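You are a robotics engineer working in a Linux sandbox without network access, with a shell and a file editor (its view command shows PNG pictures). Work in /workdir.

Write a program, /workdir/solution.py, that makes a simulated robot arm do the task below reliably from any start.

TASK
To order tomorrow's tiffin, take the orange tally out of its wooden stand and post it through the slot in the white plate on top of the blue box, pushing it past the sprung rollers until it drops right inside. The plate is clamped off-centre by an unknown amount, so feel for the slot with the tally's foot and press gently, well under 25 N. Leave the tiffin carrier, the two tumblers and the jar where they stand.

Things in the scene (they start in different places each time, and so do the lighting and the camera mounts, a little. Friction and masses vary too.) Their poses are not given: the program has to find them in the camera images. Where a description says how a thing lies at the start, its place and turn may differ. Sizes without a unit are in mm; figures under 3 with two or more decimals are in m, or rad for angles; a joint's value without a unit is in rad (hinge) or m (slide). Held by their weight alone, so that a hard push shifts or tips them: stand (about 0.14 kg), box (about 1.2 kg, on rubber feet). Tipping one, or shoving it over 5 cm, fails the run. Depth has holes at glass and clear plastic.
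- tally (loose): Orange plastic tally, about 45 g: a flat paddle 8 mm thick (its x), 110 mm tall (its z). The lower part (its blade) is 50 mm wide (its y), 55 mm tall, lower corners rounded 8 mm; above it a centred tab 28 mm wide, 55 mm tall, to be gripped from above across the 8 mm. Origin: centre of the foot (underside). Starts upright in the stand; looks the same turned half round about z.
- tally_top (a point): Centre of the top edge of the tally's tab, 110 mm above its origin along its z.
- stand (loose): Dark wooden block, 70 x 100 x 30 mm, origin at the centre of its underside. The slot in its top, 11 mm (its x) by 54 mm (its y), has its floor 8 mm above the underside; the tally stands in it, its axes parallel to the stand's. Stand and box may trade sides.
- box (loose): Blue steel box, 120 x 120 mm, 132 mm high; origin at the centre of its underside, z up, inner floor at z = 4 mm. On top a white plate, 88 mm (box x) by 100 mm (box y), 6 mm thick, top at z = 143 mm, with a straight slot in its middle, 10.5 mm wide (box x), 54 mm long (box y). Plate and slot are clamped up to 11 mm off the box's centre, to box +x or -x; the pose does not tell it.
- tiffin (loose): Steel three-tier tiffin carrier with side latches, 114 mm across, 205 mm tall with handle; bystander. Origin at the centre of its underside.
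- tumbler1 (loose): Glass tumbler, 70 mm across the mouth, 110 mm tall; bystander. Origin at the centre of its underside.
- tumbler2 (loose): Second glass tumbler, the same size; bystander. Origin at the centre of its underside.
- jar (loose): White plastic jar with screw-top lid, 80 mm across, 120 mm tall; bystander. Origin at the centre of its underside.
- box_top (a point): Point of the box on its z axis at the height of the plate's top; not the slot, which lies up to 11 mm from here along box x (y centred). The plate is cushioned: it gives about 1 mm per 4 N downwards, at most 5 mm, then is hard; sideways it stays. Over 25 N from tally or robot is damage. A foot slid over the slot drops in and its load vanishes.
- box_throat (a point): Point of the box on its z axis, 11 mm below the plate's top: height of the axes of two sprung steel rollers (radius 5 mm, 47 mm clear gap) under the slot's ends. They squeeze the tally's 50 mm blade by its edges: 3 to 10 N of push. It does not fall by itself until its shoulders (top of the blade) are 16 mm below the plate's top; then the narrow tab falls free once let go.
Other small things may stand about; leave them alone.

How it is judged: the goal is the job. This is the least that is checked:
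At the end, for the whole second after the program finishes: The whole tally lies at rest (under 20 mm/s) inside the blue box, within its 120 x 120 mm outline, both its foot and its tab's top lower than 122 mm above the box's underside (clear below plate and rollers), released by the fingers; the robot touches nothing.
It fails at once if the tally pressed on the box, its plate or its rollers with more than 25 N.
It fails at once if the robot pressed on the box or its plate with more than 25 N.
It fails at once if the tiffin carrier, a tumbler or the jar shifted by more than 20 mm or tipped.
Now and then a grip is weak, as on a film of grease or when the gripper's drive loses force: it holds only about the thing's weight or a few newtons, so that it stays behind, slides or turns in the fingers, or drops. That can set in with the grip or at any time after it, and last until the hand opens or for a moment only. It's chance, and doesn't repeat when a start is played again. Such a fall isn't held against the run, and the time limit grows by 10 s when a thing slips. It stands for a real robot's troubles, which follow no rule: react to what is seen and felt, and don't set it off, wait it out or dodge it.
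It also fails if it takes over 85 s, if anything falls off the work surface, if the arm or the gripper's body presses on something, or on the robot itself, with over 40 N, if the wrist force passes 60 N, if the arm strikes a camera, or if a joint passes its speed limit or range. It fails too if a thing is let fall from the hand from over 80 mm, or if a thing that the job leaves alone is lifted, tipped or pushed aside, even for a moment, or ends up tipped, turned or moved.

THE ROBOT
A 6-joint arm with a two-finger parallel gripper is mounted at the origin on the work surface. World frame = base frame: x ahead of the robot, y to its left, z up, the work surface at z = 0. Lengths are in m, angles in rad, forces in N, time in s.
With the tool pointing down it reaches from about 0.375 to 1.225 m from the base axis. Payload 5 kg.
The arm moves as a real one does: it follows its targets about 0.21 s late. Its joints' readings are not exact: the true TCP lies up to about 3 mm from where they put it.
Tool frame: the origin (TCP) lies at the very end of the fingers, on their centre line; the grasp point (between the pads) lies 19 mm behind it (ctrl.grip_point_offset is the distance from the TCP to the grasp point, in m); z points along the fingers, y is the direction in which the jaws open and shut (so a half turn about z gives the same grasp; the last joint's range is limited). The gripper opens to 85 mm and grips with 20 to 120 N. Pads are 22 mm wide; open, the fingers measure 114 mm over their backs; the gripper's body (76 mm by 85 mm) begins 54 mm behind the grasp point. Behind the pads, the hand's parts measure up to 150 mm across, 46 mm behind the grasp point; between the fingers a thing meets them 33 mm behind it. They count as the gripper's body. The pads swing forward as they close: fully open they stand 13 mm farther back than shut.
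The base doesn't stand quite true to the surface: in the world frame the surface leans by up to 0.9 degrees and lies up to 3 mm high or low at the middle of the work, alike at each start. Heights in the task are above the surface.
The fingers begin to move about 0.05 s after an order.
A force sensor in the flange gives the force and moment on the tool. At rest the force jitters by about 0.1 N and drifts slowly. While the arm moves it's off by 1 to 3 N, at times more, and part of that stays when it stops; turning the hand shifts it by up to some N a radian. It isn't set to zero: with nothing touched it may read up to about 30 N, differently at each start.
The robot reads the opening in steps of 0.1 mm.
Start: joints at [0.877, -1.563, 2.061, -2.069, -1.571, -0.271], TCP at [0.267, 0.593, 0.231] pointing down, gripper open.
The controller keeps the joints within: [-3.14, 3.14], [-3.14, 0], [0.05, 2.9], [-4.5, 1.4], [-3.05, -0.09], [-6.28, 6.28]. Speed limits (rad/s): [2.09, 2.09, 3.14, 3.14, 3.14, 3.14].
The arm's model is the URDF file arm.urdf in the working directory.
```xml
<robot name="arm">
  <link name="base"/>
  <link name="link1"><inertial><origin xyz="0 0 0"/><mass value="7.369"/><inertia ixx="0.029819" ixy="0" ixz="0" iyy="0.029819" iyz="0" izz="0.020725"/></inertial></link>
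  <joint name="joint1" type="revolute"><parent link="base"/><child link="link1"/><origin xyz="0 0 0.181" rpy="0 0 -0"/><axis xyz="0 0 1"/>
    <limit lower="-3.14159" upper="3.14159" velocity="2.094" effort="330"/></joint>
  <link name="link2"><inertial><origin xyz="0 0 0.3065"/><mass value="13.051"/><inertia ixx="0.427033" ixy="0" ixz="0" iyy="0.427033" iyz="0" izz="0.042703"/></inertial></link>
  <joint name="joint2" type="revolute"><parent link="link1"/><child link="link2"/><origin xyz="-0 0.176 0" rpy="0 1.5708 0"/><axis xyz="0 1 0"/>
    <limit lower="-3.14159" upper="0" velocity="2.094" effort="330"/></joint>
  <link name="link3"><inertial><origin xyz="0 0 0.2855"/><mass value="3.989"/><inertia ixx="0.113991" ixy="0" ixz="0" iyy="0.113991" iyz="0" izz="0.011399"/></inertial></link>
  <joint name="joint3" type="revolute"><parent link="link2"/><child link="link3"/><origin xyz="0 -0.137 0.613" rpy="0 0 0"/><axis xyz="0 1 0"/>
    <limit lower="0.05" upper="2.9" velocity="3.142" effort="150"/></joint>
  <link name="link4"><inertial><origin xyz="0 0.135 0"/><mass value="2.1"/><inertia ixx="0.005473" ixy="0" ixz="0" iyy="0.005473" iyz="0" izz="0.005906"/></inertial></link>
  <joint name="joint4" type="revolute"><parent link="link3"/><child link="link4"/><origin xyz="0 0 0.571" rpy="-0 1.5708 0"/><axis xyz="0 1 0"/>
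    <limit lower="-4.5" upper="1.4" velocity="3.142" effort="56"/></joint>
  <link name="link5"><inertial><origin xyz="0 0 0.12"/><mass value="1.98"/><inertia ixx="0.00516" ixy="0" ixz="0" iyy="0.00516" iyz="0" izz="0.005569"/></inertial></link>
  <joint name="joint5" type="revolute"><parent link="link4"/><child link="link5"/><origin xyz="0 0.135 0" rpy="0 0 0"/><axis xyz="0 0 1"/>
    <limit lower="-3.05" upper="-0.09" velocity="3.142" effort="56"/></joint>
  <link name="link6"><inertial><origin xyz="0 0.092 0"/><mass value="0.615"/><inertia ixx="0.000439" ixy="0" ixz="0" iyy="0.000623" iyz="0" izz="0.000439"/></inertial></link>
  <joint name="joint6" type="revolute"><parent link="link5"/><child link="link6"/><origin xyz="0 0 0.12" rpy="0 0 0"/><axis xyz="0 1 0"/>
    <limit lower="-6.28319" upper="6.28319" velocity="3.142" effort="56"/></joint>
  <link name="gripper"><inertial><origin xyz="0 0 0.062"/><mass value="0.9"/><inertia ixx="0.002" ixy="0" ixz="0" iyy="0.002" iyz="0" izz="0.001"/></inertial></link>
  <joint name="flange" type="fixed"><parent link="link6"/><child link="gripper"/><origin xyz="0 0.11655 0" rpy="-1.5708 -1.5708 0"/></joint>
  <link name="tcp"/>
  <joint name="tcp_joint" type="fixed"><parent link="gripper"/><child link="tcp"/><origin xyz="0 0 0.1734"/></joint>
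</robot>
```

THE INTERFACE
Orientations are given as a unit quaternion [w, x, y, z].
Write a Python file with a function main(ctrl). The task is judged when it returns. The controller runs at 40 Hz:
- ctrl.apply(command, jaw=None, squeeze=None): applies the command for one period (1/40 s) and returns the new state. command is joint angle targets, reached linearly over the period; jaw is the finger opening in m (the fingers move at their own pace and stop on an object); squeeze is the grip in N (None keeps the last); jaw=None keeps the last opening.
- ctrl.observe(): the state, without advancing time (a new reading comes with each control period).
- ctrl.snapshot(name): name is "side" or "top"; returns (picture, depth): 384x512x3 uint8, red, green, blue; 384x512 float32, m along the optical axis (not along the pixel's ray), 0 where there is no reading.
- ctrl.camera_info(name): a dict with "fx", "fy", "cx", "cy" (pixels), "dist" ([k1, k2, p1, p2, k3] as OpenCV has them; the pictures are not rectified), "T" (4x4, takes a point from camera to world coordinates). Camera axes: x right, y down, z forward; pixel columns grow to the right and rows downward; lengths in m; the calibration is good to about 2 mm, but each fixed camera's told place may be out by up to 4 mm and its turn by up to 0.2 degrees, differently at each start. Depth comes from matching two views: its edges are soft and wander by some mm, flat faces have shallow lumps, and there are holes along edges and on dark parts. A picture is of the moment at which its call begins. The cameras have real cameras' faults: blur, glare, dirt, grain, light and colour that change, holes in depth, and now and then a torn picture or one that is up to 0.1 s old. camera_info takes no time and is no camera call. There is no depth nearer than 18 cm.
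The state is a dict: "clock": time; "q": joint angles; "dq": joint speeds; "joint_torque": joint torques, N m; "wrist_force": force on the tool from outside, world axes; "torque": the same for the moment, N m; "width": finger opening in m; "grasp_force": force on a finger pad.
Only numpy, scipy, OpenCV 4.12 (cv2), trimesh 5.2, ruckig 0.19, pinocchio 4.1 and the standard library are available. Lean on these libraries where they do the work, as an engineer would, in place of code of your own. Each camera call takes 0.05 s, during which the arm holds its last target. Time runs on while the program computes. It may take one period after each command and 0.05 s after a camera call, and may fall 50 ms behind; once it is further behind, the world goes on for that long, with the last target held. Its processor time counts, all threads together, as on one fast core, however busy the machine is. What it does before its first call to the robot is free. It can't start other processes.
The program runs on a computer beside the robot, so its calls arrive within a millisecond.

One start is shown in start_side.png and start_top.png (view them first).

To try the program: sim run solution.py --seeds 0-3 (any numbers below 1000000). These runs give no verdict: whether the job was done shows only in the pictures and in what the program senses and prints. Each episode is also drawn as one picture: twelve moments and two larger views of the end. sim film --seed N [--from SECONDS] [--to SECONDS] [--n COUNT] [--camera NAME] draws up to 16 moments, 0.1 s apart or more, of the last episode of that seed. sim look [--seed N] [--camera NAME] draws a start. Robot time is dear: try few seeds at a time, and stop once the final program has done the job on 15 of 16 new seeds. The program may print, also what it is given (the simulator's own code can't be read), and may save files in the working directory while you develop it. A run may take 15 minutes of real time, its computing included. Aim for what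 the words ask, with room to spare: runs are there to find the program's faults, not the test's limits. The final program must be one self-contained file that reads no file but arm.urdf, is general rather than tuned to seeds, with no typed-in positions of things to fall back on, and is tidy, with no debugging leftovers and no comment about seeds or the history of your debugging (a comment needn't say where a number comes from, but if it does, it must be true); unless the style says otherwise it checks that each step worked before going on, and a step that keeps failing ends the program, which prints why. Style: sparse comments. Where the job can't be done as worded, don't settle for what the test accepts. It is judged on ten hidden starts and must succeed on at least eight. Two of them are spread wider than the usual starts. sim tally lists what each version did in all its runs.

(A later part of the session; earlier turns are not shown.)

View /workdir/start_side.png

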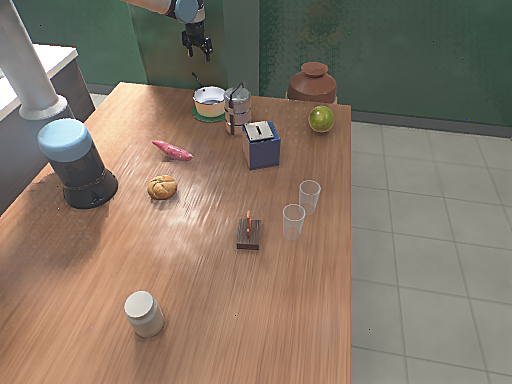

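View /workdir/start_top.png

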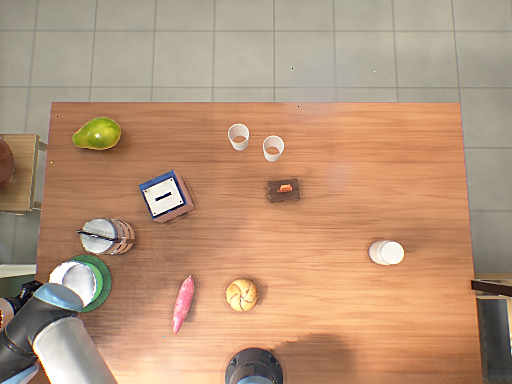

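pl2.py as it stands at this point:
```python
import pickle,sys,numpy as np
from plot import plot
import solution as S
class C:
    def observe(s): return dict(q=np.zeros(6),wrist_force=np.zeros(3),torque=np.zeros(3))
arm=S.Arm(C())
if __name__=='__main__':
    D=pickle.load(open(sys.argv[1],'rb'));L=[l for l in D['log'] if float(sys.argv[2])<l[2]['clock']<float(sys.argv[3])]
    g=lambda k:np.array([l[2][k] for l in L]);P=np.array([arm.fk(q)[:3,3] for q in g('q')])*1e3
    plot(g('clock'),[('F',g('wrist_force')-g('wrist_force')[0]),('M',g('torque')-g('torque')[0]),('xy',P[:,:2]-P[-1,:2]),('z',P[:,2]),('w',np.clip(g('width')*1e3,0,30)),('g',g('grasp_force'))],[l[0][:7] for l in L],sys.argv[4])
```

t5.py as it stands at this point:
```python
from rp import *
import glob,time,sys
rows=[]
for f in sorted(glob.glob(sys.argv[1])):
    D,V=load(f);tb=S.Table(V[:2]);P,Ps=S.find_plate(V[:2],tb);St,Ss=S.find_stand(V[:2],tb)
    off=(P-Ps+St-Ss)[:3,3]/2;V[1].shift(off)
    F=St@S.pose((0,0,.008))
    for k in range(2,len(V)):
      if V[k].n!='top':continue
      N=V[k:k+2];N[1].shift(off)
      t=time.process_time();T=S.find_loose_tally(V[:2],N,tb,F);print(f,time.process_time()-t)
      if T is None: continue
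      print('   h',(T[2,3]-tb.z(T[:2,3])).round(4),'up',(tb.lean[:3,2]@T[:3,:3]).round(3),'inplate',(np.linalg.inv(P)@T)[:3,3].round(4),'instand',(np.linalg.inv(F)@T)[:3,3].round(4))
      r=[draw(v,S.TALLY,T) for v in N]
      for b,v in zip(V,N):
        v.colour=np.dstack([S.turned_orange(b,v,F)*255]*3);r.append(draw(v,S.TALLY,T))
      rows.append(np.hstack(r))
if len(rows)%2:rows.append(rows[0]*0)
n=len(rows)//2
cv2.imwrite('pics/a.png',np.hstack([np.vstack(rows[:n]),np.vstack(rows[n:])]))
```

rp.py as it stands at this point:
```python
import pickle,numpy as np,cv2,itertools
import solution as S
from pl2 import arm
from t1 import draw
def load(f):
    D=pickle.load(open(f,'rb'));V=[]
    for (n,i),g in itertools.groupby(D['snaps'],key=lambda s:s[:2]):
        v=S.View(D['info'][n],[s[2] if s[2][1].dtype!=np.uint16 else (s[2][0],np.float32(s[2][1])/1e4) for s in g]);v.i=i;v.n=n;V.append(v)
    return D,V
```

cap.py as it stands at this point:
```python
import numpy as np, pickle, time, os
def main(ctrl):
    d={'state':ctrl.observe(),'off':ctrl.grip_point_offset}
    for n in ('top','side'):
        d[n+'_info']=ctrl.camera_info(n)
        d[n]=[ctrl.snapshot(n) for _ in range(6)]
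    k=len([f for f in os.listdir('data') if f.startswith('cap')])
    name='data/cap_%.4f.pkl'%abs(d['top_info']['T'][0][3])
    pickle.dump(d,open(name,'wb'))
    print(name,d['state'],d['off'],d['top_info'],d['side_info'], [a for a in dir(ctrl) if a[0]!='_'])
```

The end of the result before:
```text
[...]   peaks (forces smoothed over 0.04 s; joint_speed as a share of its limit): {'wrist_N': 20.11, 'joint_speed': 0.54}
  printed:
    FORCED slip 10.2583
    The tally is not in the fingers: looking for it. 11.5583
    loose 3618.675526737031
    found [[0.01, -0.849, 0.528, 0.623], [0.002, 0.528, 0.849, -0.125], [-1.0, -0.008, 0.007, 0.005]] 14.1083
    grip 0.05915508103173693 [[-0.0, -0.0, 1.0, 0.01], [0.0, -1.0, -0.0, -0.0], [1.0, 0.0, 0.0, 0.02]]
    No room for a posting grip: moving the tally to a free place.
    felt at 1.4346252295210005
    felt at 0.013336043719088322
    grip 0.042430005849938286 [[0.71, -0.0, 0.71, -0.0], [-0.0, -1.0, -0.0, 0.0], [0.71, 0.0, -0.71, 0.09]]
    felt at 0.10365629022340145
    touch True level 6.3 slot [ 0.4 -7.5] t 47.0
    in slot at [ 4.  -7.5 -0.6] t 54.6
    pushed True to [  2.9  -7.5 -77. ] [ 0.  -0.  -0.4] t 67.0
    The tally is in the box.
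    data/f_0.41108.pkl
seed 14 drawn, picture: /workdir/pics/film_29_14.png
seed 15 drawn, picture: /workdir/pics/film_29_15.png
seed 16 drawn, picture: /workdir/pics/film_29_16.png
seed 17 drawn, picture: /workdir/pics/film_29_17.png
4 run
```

```bash
cd /workdir; python3 pl2.py data/f_0.37809.pkl 17 74 pics/b.png; python3 pl2.py data/f_0.41108.pkl 16 70 pics/c.png; OMP_NUM_THREADS=1 python3 t5.py 'data/f_*'
```

View /workdir/pics/a.png

View /workdir/pics/b.png

View /workdir/pics/c.png

```text
loose 4214.962232122574
data/f_0.37809.pkl 1.0577860780000001
   h 0.004 up [-1. -0.  0.] inplate [ 0.1282 -0.3286 -0.139 ] instand [ 0.0449  0.0119 -0.004 ]
loose 1454.4295036551168
data/f_0.38417.pkl 0.9044212839999997
   h 0.0282 up [-0.498  0.171  0.85 ] inplate [-0.0529  0.3692 -0.1148] instand [-0.0003 -0.005   0.0202]
loose 1511.0421409871587
data/f_0.40329.pkl 0.9682648799999996
   h 0.0146 up [-0.718 -0.651  0.246] inplate [ 0.0156  0.3392 -0.1284] instand [ 0.0707 -0.0894  0.0066]
loose 3619.780796644671
data/f_0.41108.pkl 0.8832217910000004
   h 0.004 up [-1. -0.  0.] inplate [ 0.0754 -0.3543 -0.139 ] instand [ 0.0274  0.1572 -0.004 ]
```

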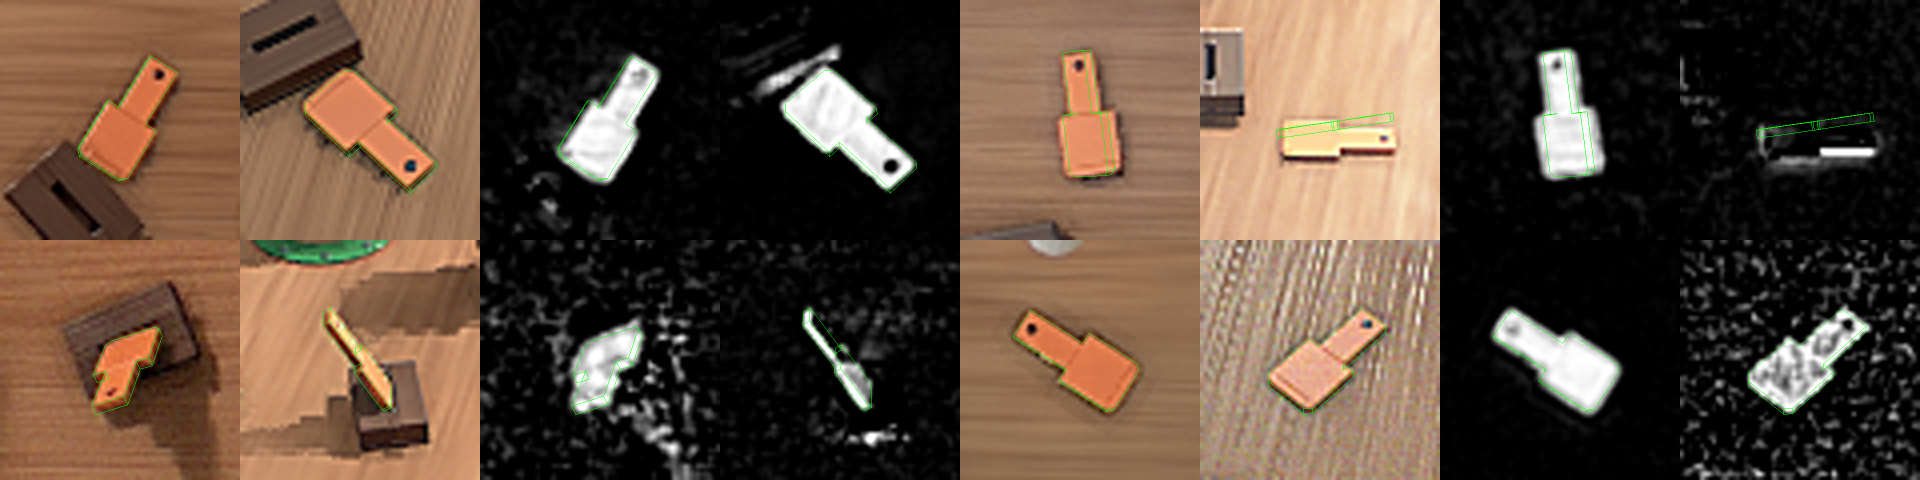

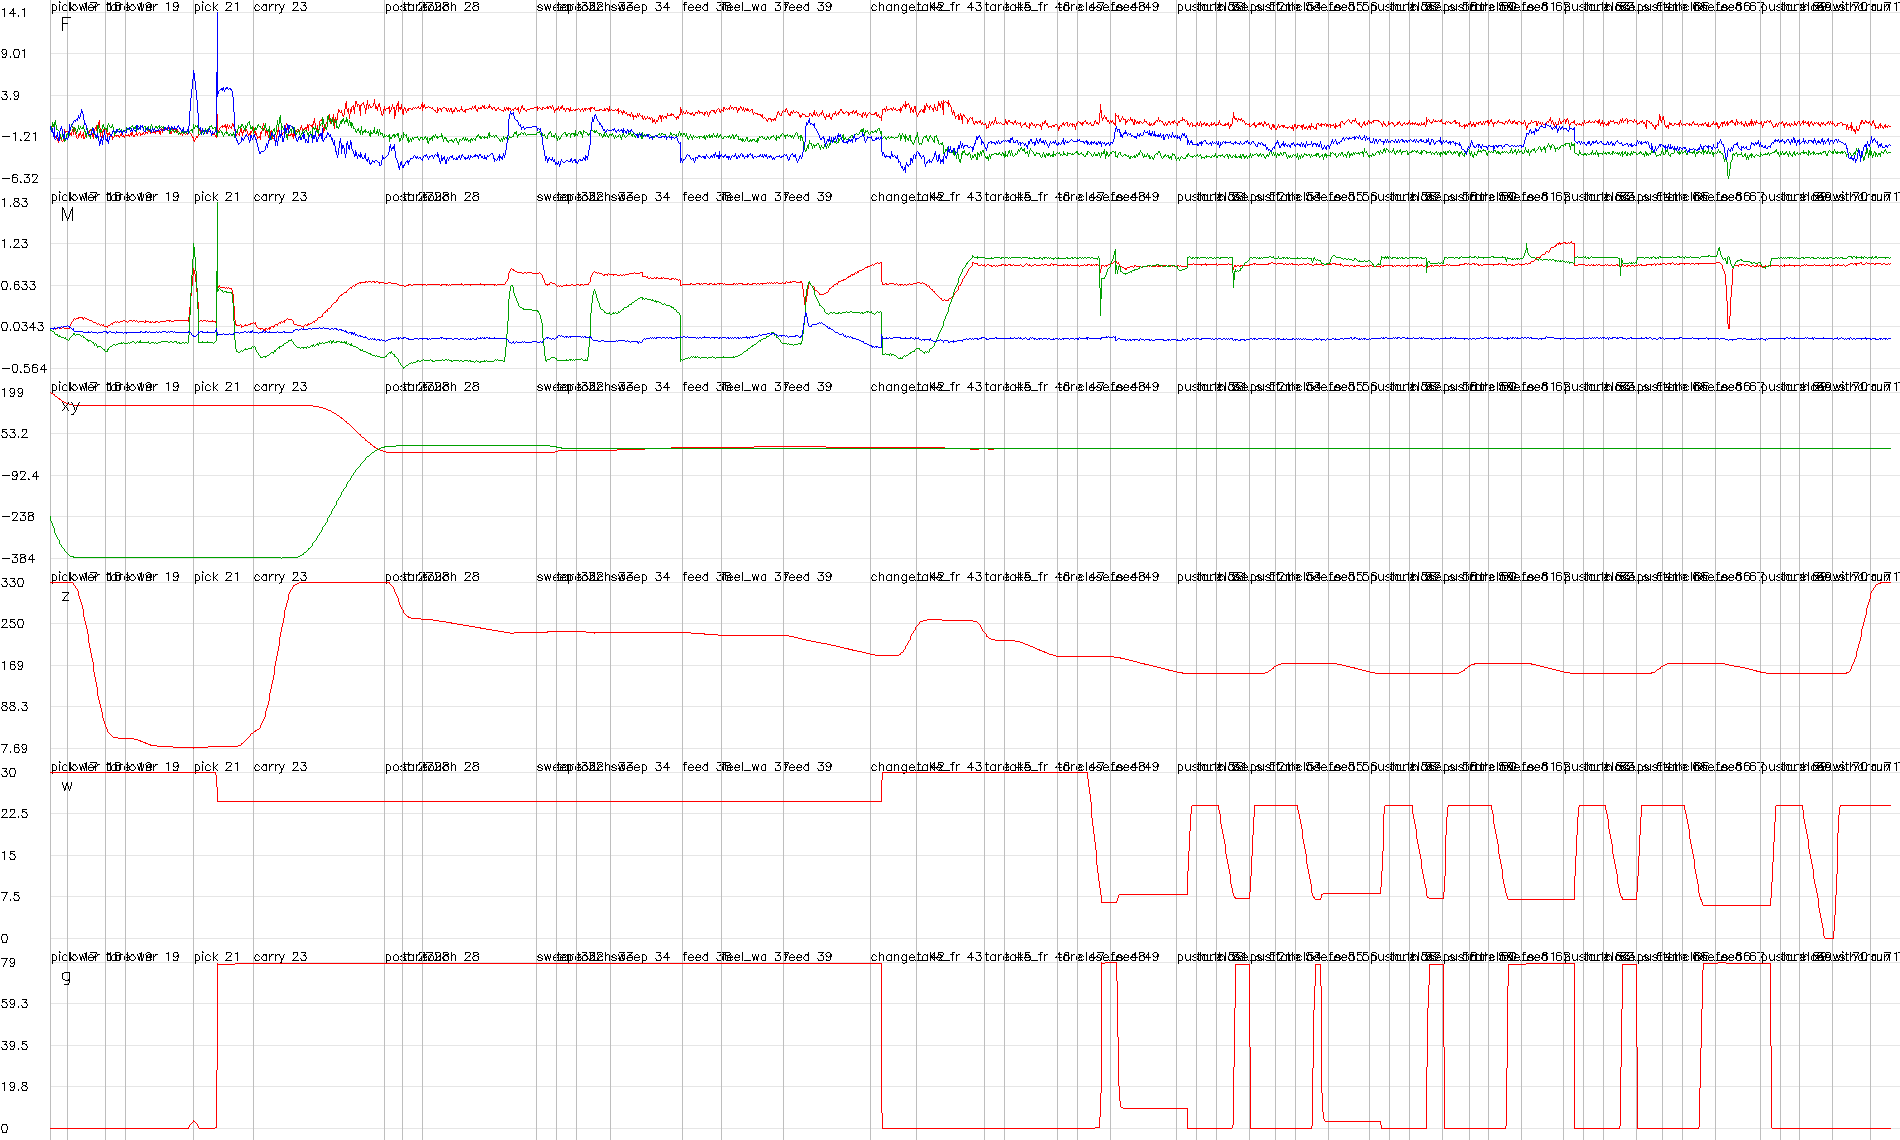

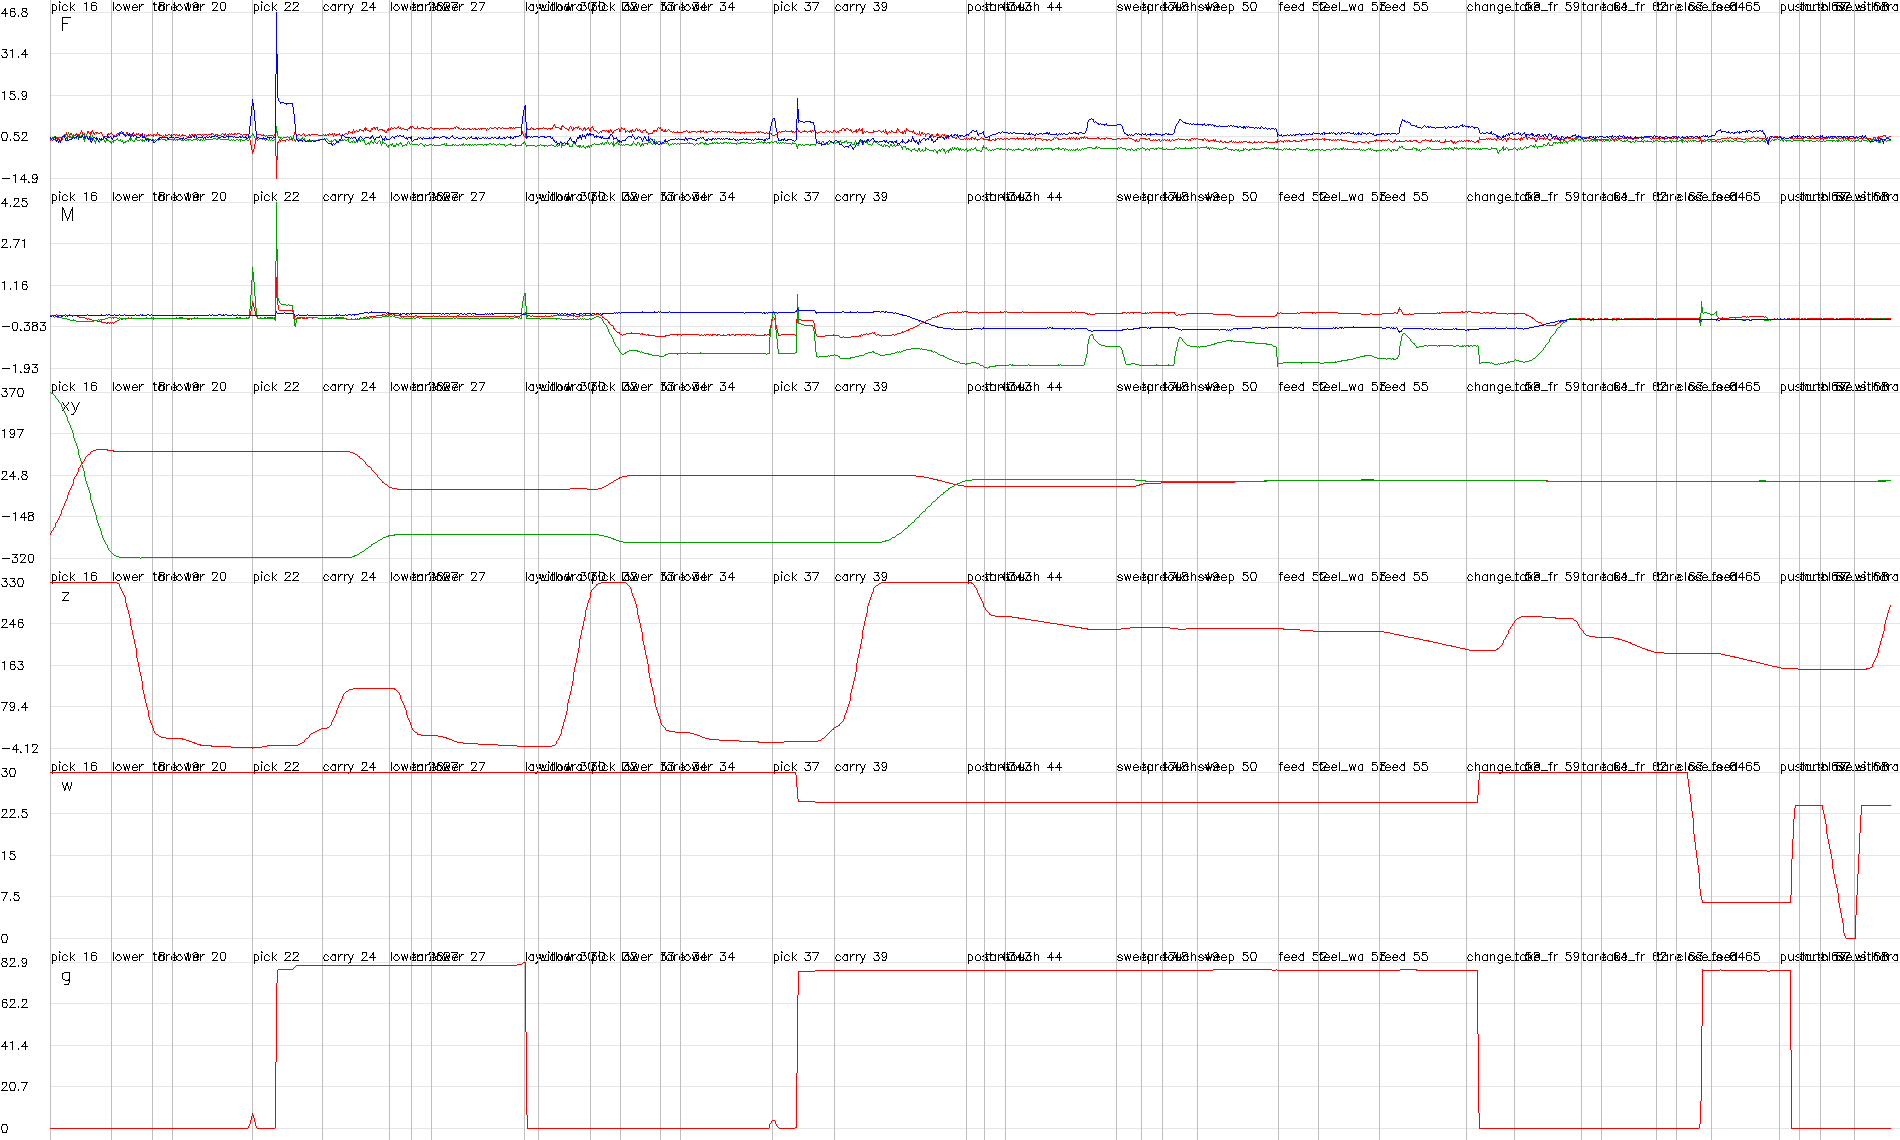

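```bash
cd /workdir; sed -i "s#name='data/cap_%.4f.pkl'#name='data/cap_%.6f.pkl'#; s#print(name,d.*#print(name)#" cap.py; sim run cap.py --seeds 100-123 | grep -c data
cat > t8.py <<'E'
from rp import *
import glob,sys
rows=[]
fs=sorted(glob.glob('data/cap_*'))+sorted(glob.glob('data/s?.pkl'))+sorted(glob.glob('data/[dnf]_*'))
for f in fs:
    if '/cap' in f or '/s' in f:
        d=pickle.load(open(f,'rb'));V=[S.View(d[n+'_info'],d[n]) for n in S.CAMERAS]
    else: V=load(f)[1][:2]
    q=[];o=S.match_rectangles
    def m(*a):
        r=o(*a);q.append(r[0]);return r
    S.match_rectangles=m
    tb=S.Table(V);P,Ps=S.find_plate(V,tb);St,Ss=S.find_stand(V,tb);S.match_rectangles=o
    yaw=lambda T:np.degrees(np.arctan2(T[1,0],T[0,0]))
    print(f[5:17],'P %.2f %.2f %4.0f q%.2f e%4.0f %4.0f'%(*P[:2,3],yaw(P),q[0],S.PLATE.score(V[0],P),S.PLATE.score(V[1],Ps)),((Ps-P)[:2,3]*1e3).round(),'| S %.2f %.2f %4.0f q%.2f e%4.0f %4.0f'%(*St[:2,3],yaw(St),q[1],S.STAND.score(V[0],St),S.STAND.score(V[1],Ss)),((Ss-St)[:2,3]*1e3).round())
    if '/cap' in f: rows.append(cv2.resize(np.hstack([draw(V[0],S.PLATE,P),draw(V[1],S.PLATE,Ps),draw(V[0],S.STAND,St),draw(V[1],S.STAND,Ss)]),None,fx=2/3,fy=2/3,interpolation=cv2.INTER_AREA))
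cv2.imwrite('pics/a.png',np.hstack([np.vstack(rows[i:i+8]) for i in(0,8,16)]))
E
OMP_NUM_THREADS=1 python3 t8.py
```

View /workdir/pics/a.png

```text
24
cap_0.375292 P 0.57 -0.27   -5 q0.63 e 937 1151 [ 1. -5.] | S 0.45 0.19   10 q0.79 e 188  416 [ 0. -5.]
cap_0.375834 P 0.63 0.22   28 q0.65 e1223  560 [-2.  4.] | S 0.67 -0.15    9 q0.72 e 386  326 [-2.  5.]
cap_0.376667 P 0.54 0.08  -25 q0.73 e1014  749 [ 4. -4.] | S 0.54 -0.27  -16 q0.77 e 185  515 [ 4. -3.]
cap_0.377170 P 0.56 0.09    2 q0.62 e 585  139 [-3. -8.] | S 0.59 -0.09   -4 q0.75 e 172  262 [-2. -6.]
cap_0.377705 P 0.56 0.11  -14 q0.67 e1212  770 [ 1. -7.] | S 0.55 -0.20  -49 q0.72 e 176  348 [ 1. -6.]
cap_0.379627 P 0.63 -0.18  -18 q0.67 e1211  981 [ 2. -1.] | S 0.69 0.09   -6 q0.71 e 390  359 [ 2. -2.]
cap_0.380823 P 0.51 0.10    4 q0.65 e 884  557 [  0. -10.] | S 0.40 -0.23   -7 q0.81 e 168  454 [ 0. -6.]
cap_0.382215 P 0.44 0.21  -19 q0.69 e 804  697 [-3. -2.] | S 0.61 -0.12   12 q0.80 e 233  301 [-4.  2.]
cap_0.386041 P 0.49 0.23   -7 q0.68 e 962  568 [1. 3.] | S 0.48 -0.11    5 q0.76 e 133  289 [2. 3.]
cap_0.387166 P 0.42 -0.08    0 q0.67 e 967  887 [-2.  9.] | S 0.45 0.26   -4 q0.72 e 250  334 [-2. 12.]
cap_0.387245 P 0.52 -0.07   24 q0.61 e 770  846 [ 4. -2.] | S 0.63 0.13    2 q0.71 e 195  453 [ 3. -0.]
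cap_0.387716 P 0.69 -0.09   12 q0.62 e1102  690 [11. -2.] | S 0.49 0.20   -1 q0.79 e 103  514 [ 6. -4.]
cap_0.388150 P 0.63 -0.23   -8 q0.63 e1208  850 [ 0. -4.] | S 0.51 0.25   25 q0.69 e 174  225 [-0. -4.]
cap_0.388538 P 0.64 -0.29  -13 q0.40 e 423  948 [-1. -4.] | S 0.56 0.18  -11 q0.80 e 299  274 [ 0. -4.]
cap_0.393214 P 0.56 -0.27    9 q0.62 e 658  974 [-3. -1.] | S 0.61 0.09   -3 q0.73 e 221  398 [-4.  0.]
cap_0.394643 P 0.48 0.14   -7 q0.65 e 988  743 [-1. -4.] | S 0.47 -0.34   -9 q0.79 e 244  456 [-1.  1.]
cap_0.397523 P 0.50 0.23   -6 q0.69 e1258  609 [ 2. -5.] | S 0.70 -0.15   22 q0.76 e 312  397 [ 1. -2.]
cap_0.398855 P 0.61 0.13   24 q0.67 e1231  690 [-0.  2.] | S 0.66 -0.29  -32 q0.72 e 245  347 [-0.  4.]
cap_0.398899 P 0.61 0.10   23 q0.67 e1113  794 [1. 6.] | S 0.52 -0.21    7 q0.84 e 226  419 [-0.  5.]
cap_0.406155 P 0.43 0.11   -5 q0.65 e1230  507 [-1.  0.] | S 0.57 -0.16   -4 q0.82 e 245  468 [-1.  3.]
cap_0.408678 P 0.60 0.16  -28 q0.60 e1222  715 [ 1. -3.] | S 0.69 -0.05   -8 q0.74 e 205  360 [ 1. -0.]
cap_0.409948 P 0.57 0.21   27 q0.68 e1042  585 [1. 5.] | S 0.42 -0.33   -8 q0.83 e 150  367 [2. 5.]
cap_0.410613 P 0.54 -0.33    1 q0.68 e 806 1148 [-1.  7.] | S 0.55 0.09   12 q0.80 e 246  307 [-1. 10.]
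cap_0.410788 P 0.49 0.15    3 q0.57 e 662  723 [ 3. -2.] | S 0.56 -0.09   31 q0.83 e 198  333 [ 3. -3.]
s0.pkl P 0.53 0.26   13 q0.44 e 449  526 [-2. -2.] | S 0.55 -0.13    1 q0.82 e 330  556 [-2.  2.]
s1.pkl P 0.55 -0.14   -5 q0.68 e1205  924 [  4. -10.] | S 0.54 0.29   12 q0.75 e 254  292 [  3. -12.]
s2.pkl P 0.58 0.30  -26 q0.68 e1204  605 [-1.  1.] | S 0.55 -0.24  -23 q0.78 e 241  400 [-2.  5.]
s3.pkl P 0.55 -0.29  -19 q0.65 e1217 1186 [-0.  3.] | S 0.52 0.13   11 q0.76 e 271  439 [-0.  1.]
s4.pkl P 0.62 0.10  -19 q0.66 e1195  633 [-0.  2.] | S 0.58 -0.26  -22 q0.76 e 230  401 [0. 3.]
s5.pkl P 0.50 -0.11  -26 q0.66 e1227  778 [ 1. -3.] | S 0.44 0.25  -13 q0.74 e 272  410 [-0. -0.]
s6.pkl P 0.57 0.16  -10 q0.67 e 981  599 [2. 1.] | S 0.66 -0.26   11 q0.79 e 234  313 [1. 4.]
s7.pkl P 0.63 -0.23   19 q0.64 e1241  827 [-0.  1.] | S 0.44 0.20  -37 q0.78 e 273  416 [-1.  3.]
d_0.37975.pk P 0.42 0.34  -21 q0.37 e 345  561 [1. 3.] | S 0.48 -0.27  -28 q0.68 e 156  370 [ 2. -0.]
d_0.38087.pk P 0.56 -0.18   24 q0.64 e 723  946 [-4.  1.] | S 0.49 0.14   -7 q0.77 e 148  330 [-5. -1.]
d_0.39253.pk P 0.41 -0.11  -22 q0.69 e1189  864 [-2. -0.] | S 0.58 0.04  -12 q0.77 e 212  301 [-3. -0.]
d_0.40387.pk P 0.47 0.29   -7 q0.65 e1162  477 [-0. -5.] | S 0.51 -0.08   38 q0.88 e 276  348 [-1. -1.]
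d_0.40607.pk P 0.69 -0.11  -29 q0.64 e 810  959 [-3.  1.] | S 0.55 0.20  -41 q0.73 e 124  393 [-4. -1.]
d_0.40835.pk P 0.52 0.18   19 q0.64 e1243  497 [-3.  8.] | S 0.51 -0.31  -43 q0.72 e 274  141 [-2.  6.]
f_0.37809.pk P 0.45 0.11   -9 q0.66 e1307  718 [ 0. -2.] | S 0.48 -0.21  -48 q0.75 e 369  515 [-1.  1.]
f_0.38417.pk P 0.65 -0.09   20 q0.65 e1264  888 [ 1. -0.] | S 0.47 0.24   23 q0.78 e 279  395 [-1. -1.]
f_0.40329.pk P 0.66 -0.15   12 q0.69 e1238  772 [ 1. -7.] | S 0.52 0.26   11 q0.75 e 236  343 [ 1. -9.]
f_0.41108.pk P 0.51 0.22    6 q0.64 e1171  596 [ 3. -7.] | S 0.58 -0.28   -5 q0.72 e 213  270 [ 3. -6.]
n_0.37345.pk P 0.62 0.10  -19 q0.66 e1195  632 [-0.  2.] | S 0.58 -0.26  -21 q0.76 e 231  393 [0. 3.]
n_0.38186.pk P 0.50 -0.11  -26 q0.66 e1227  790 [ 1. -3.] | S 0.44 0.25  -13 q0.74 e 268  413 [-0. -1.]
n_0.39573.pk P 0.55 -0.29  -19 q0.66 e1220 1194 [-0.  2.] | S 0.52 0.13   11 q0.73 e 270  441 [0. 0.]
n_0.40989.pk P 0.57 0.16  -10 q0.67 e 987  637 [2. 1.] | S 0.66 -0.26   12 q0.76 e 251  321 [1. 3.]
```

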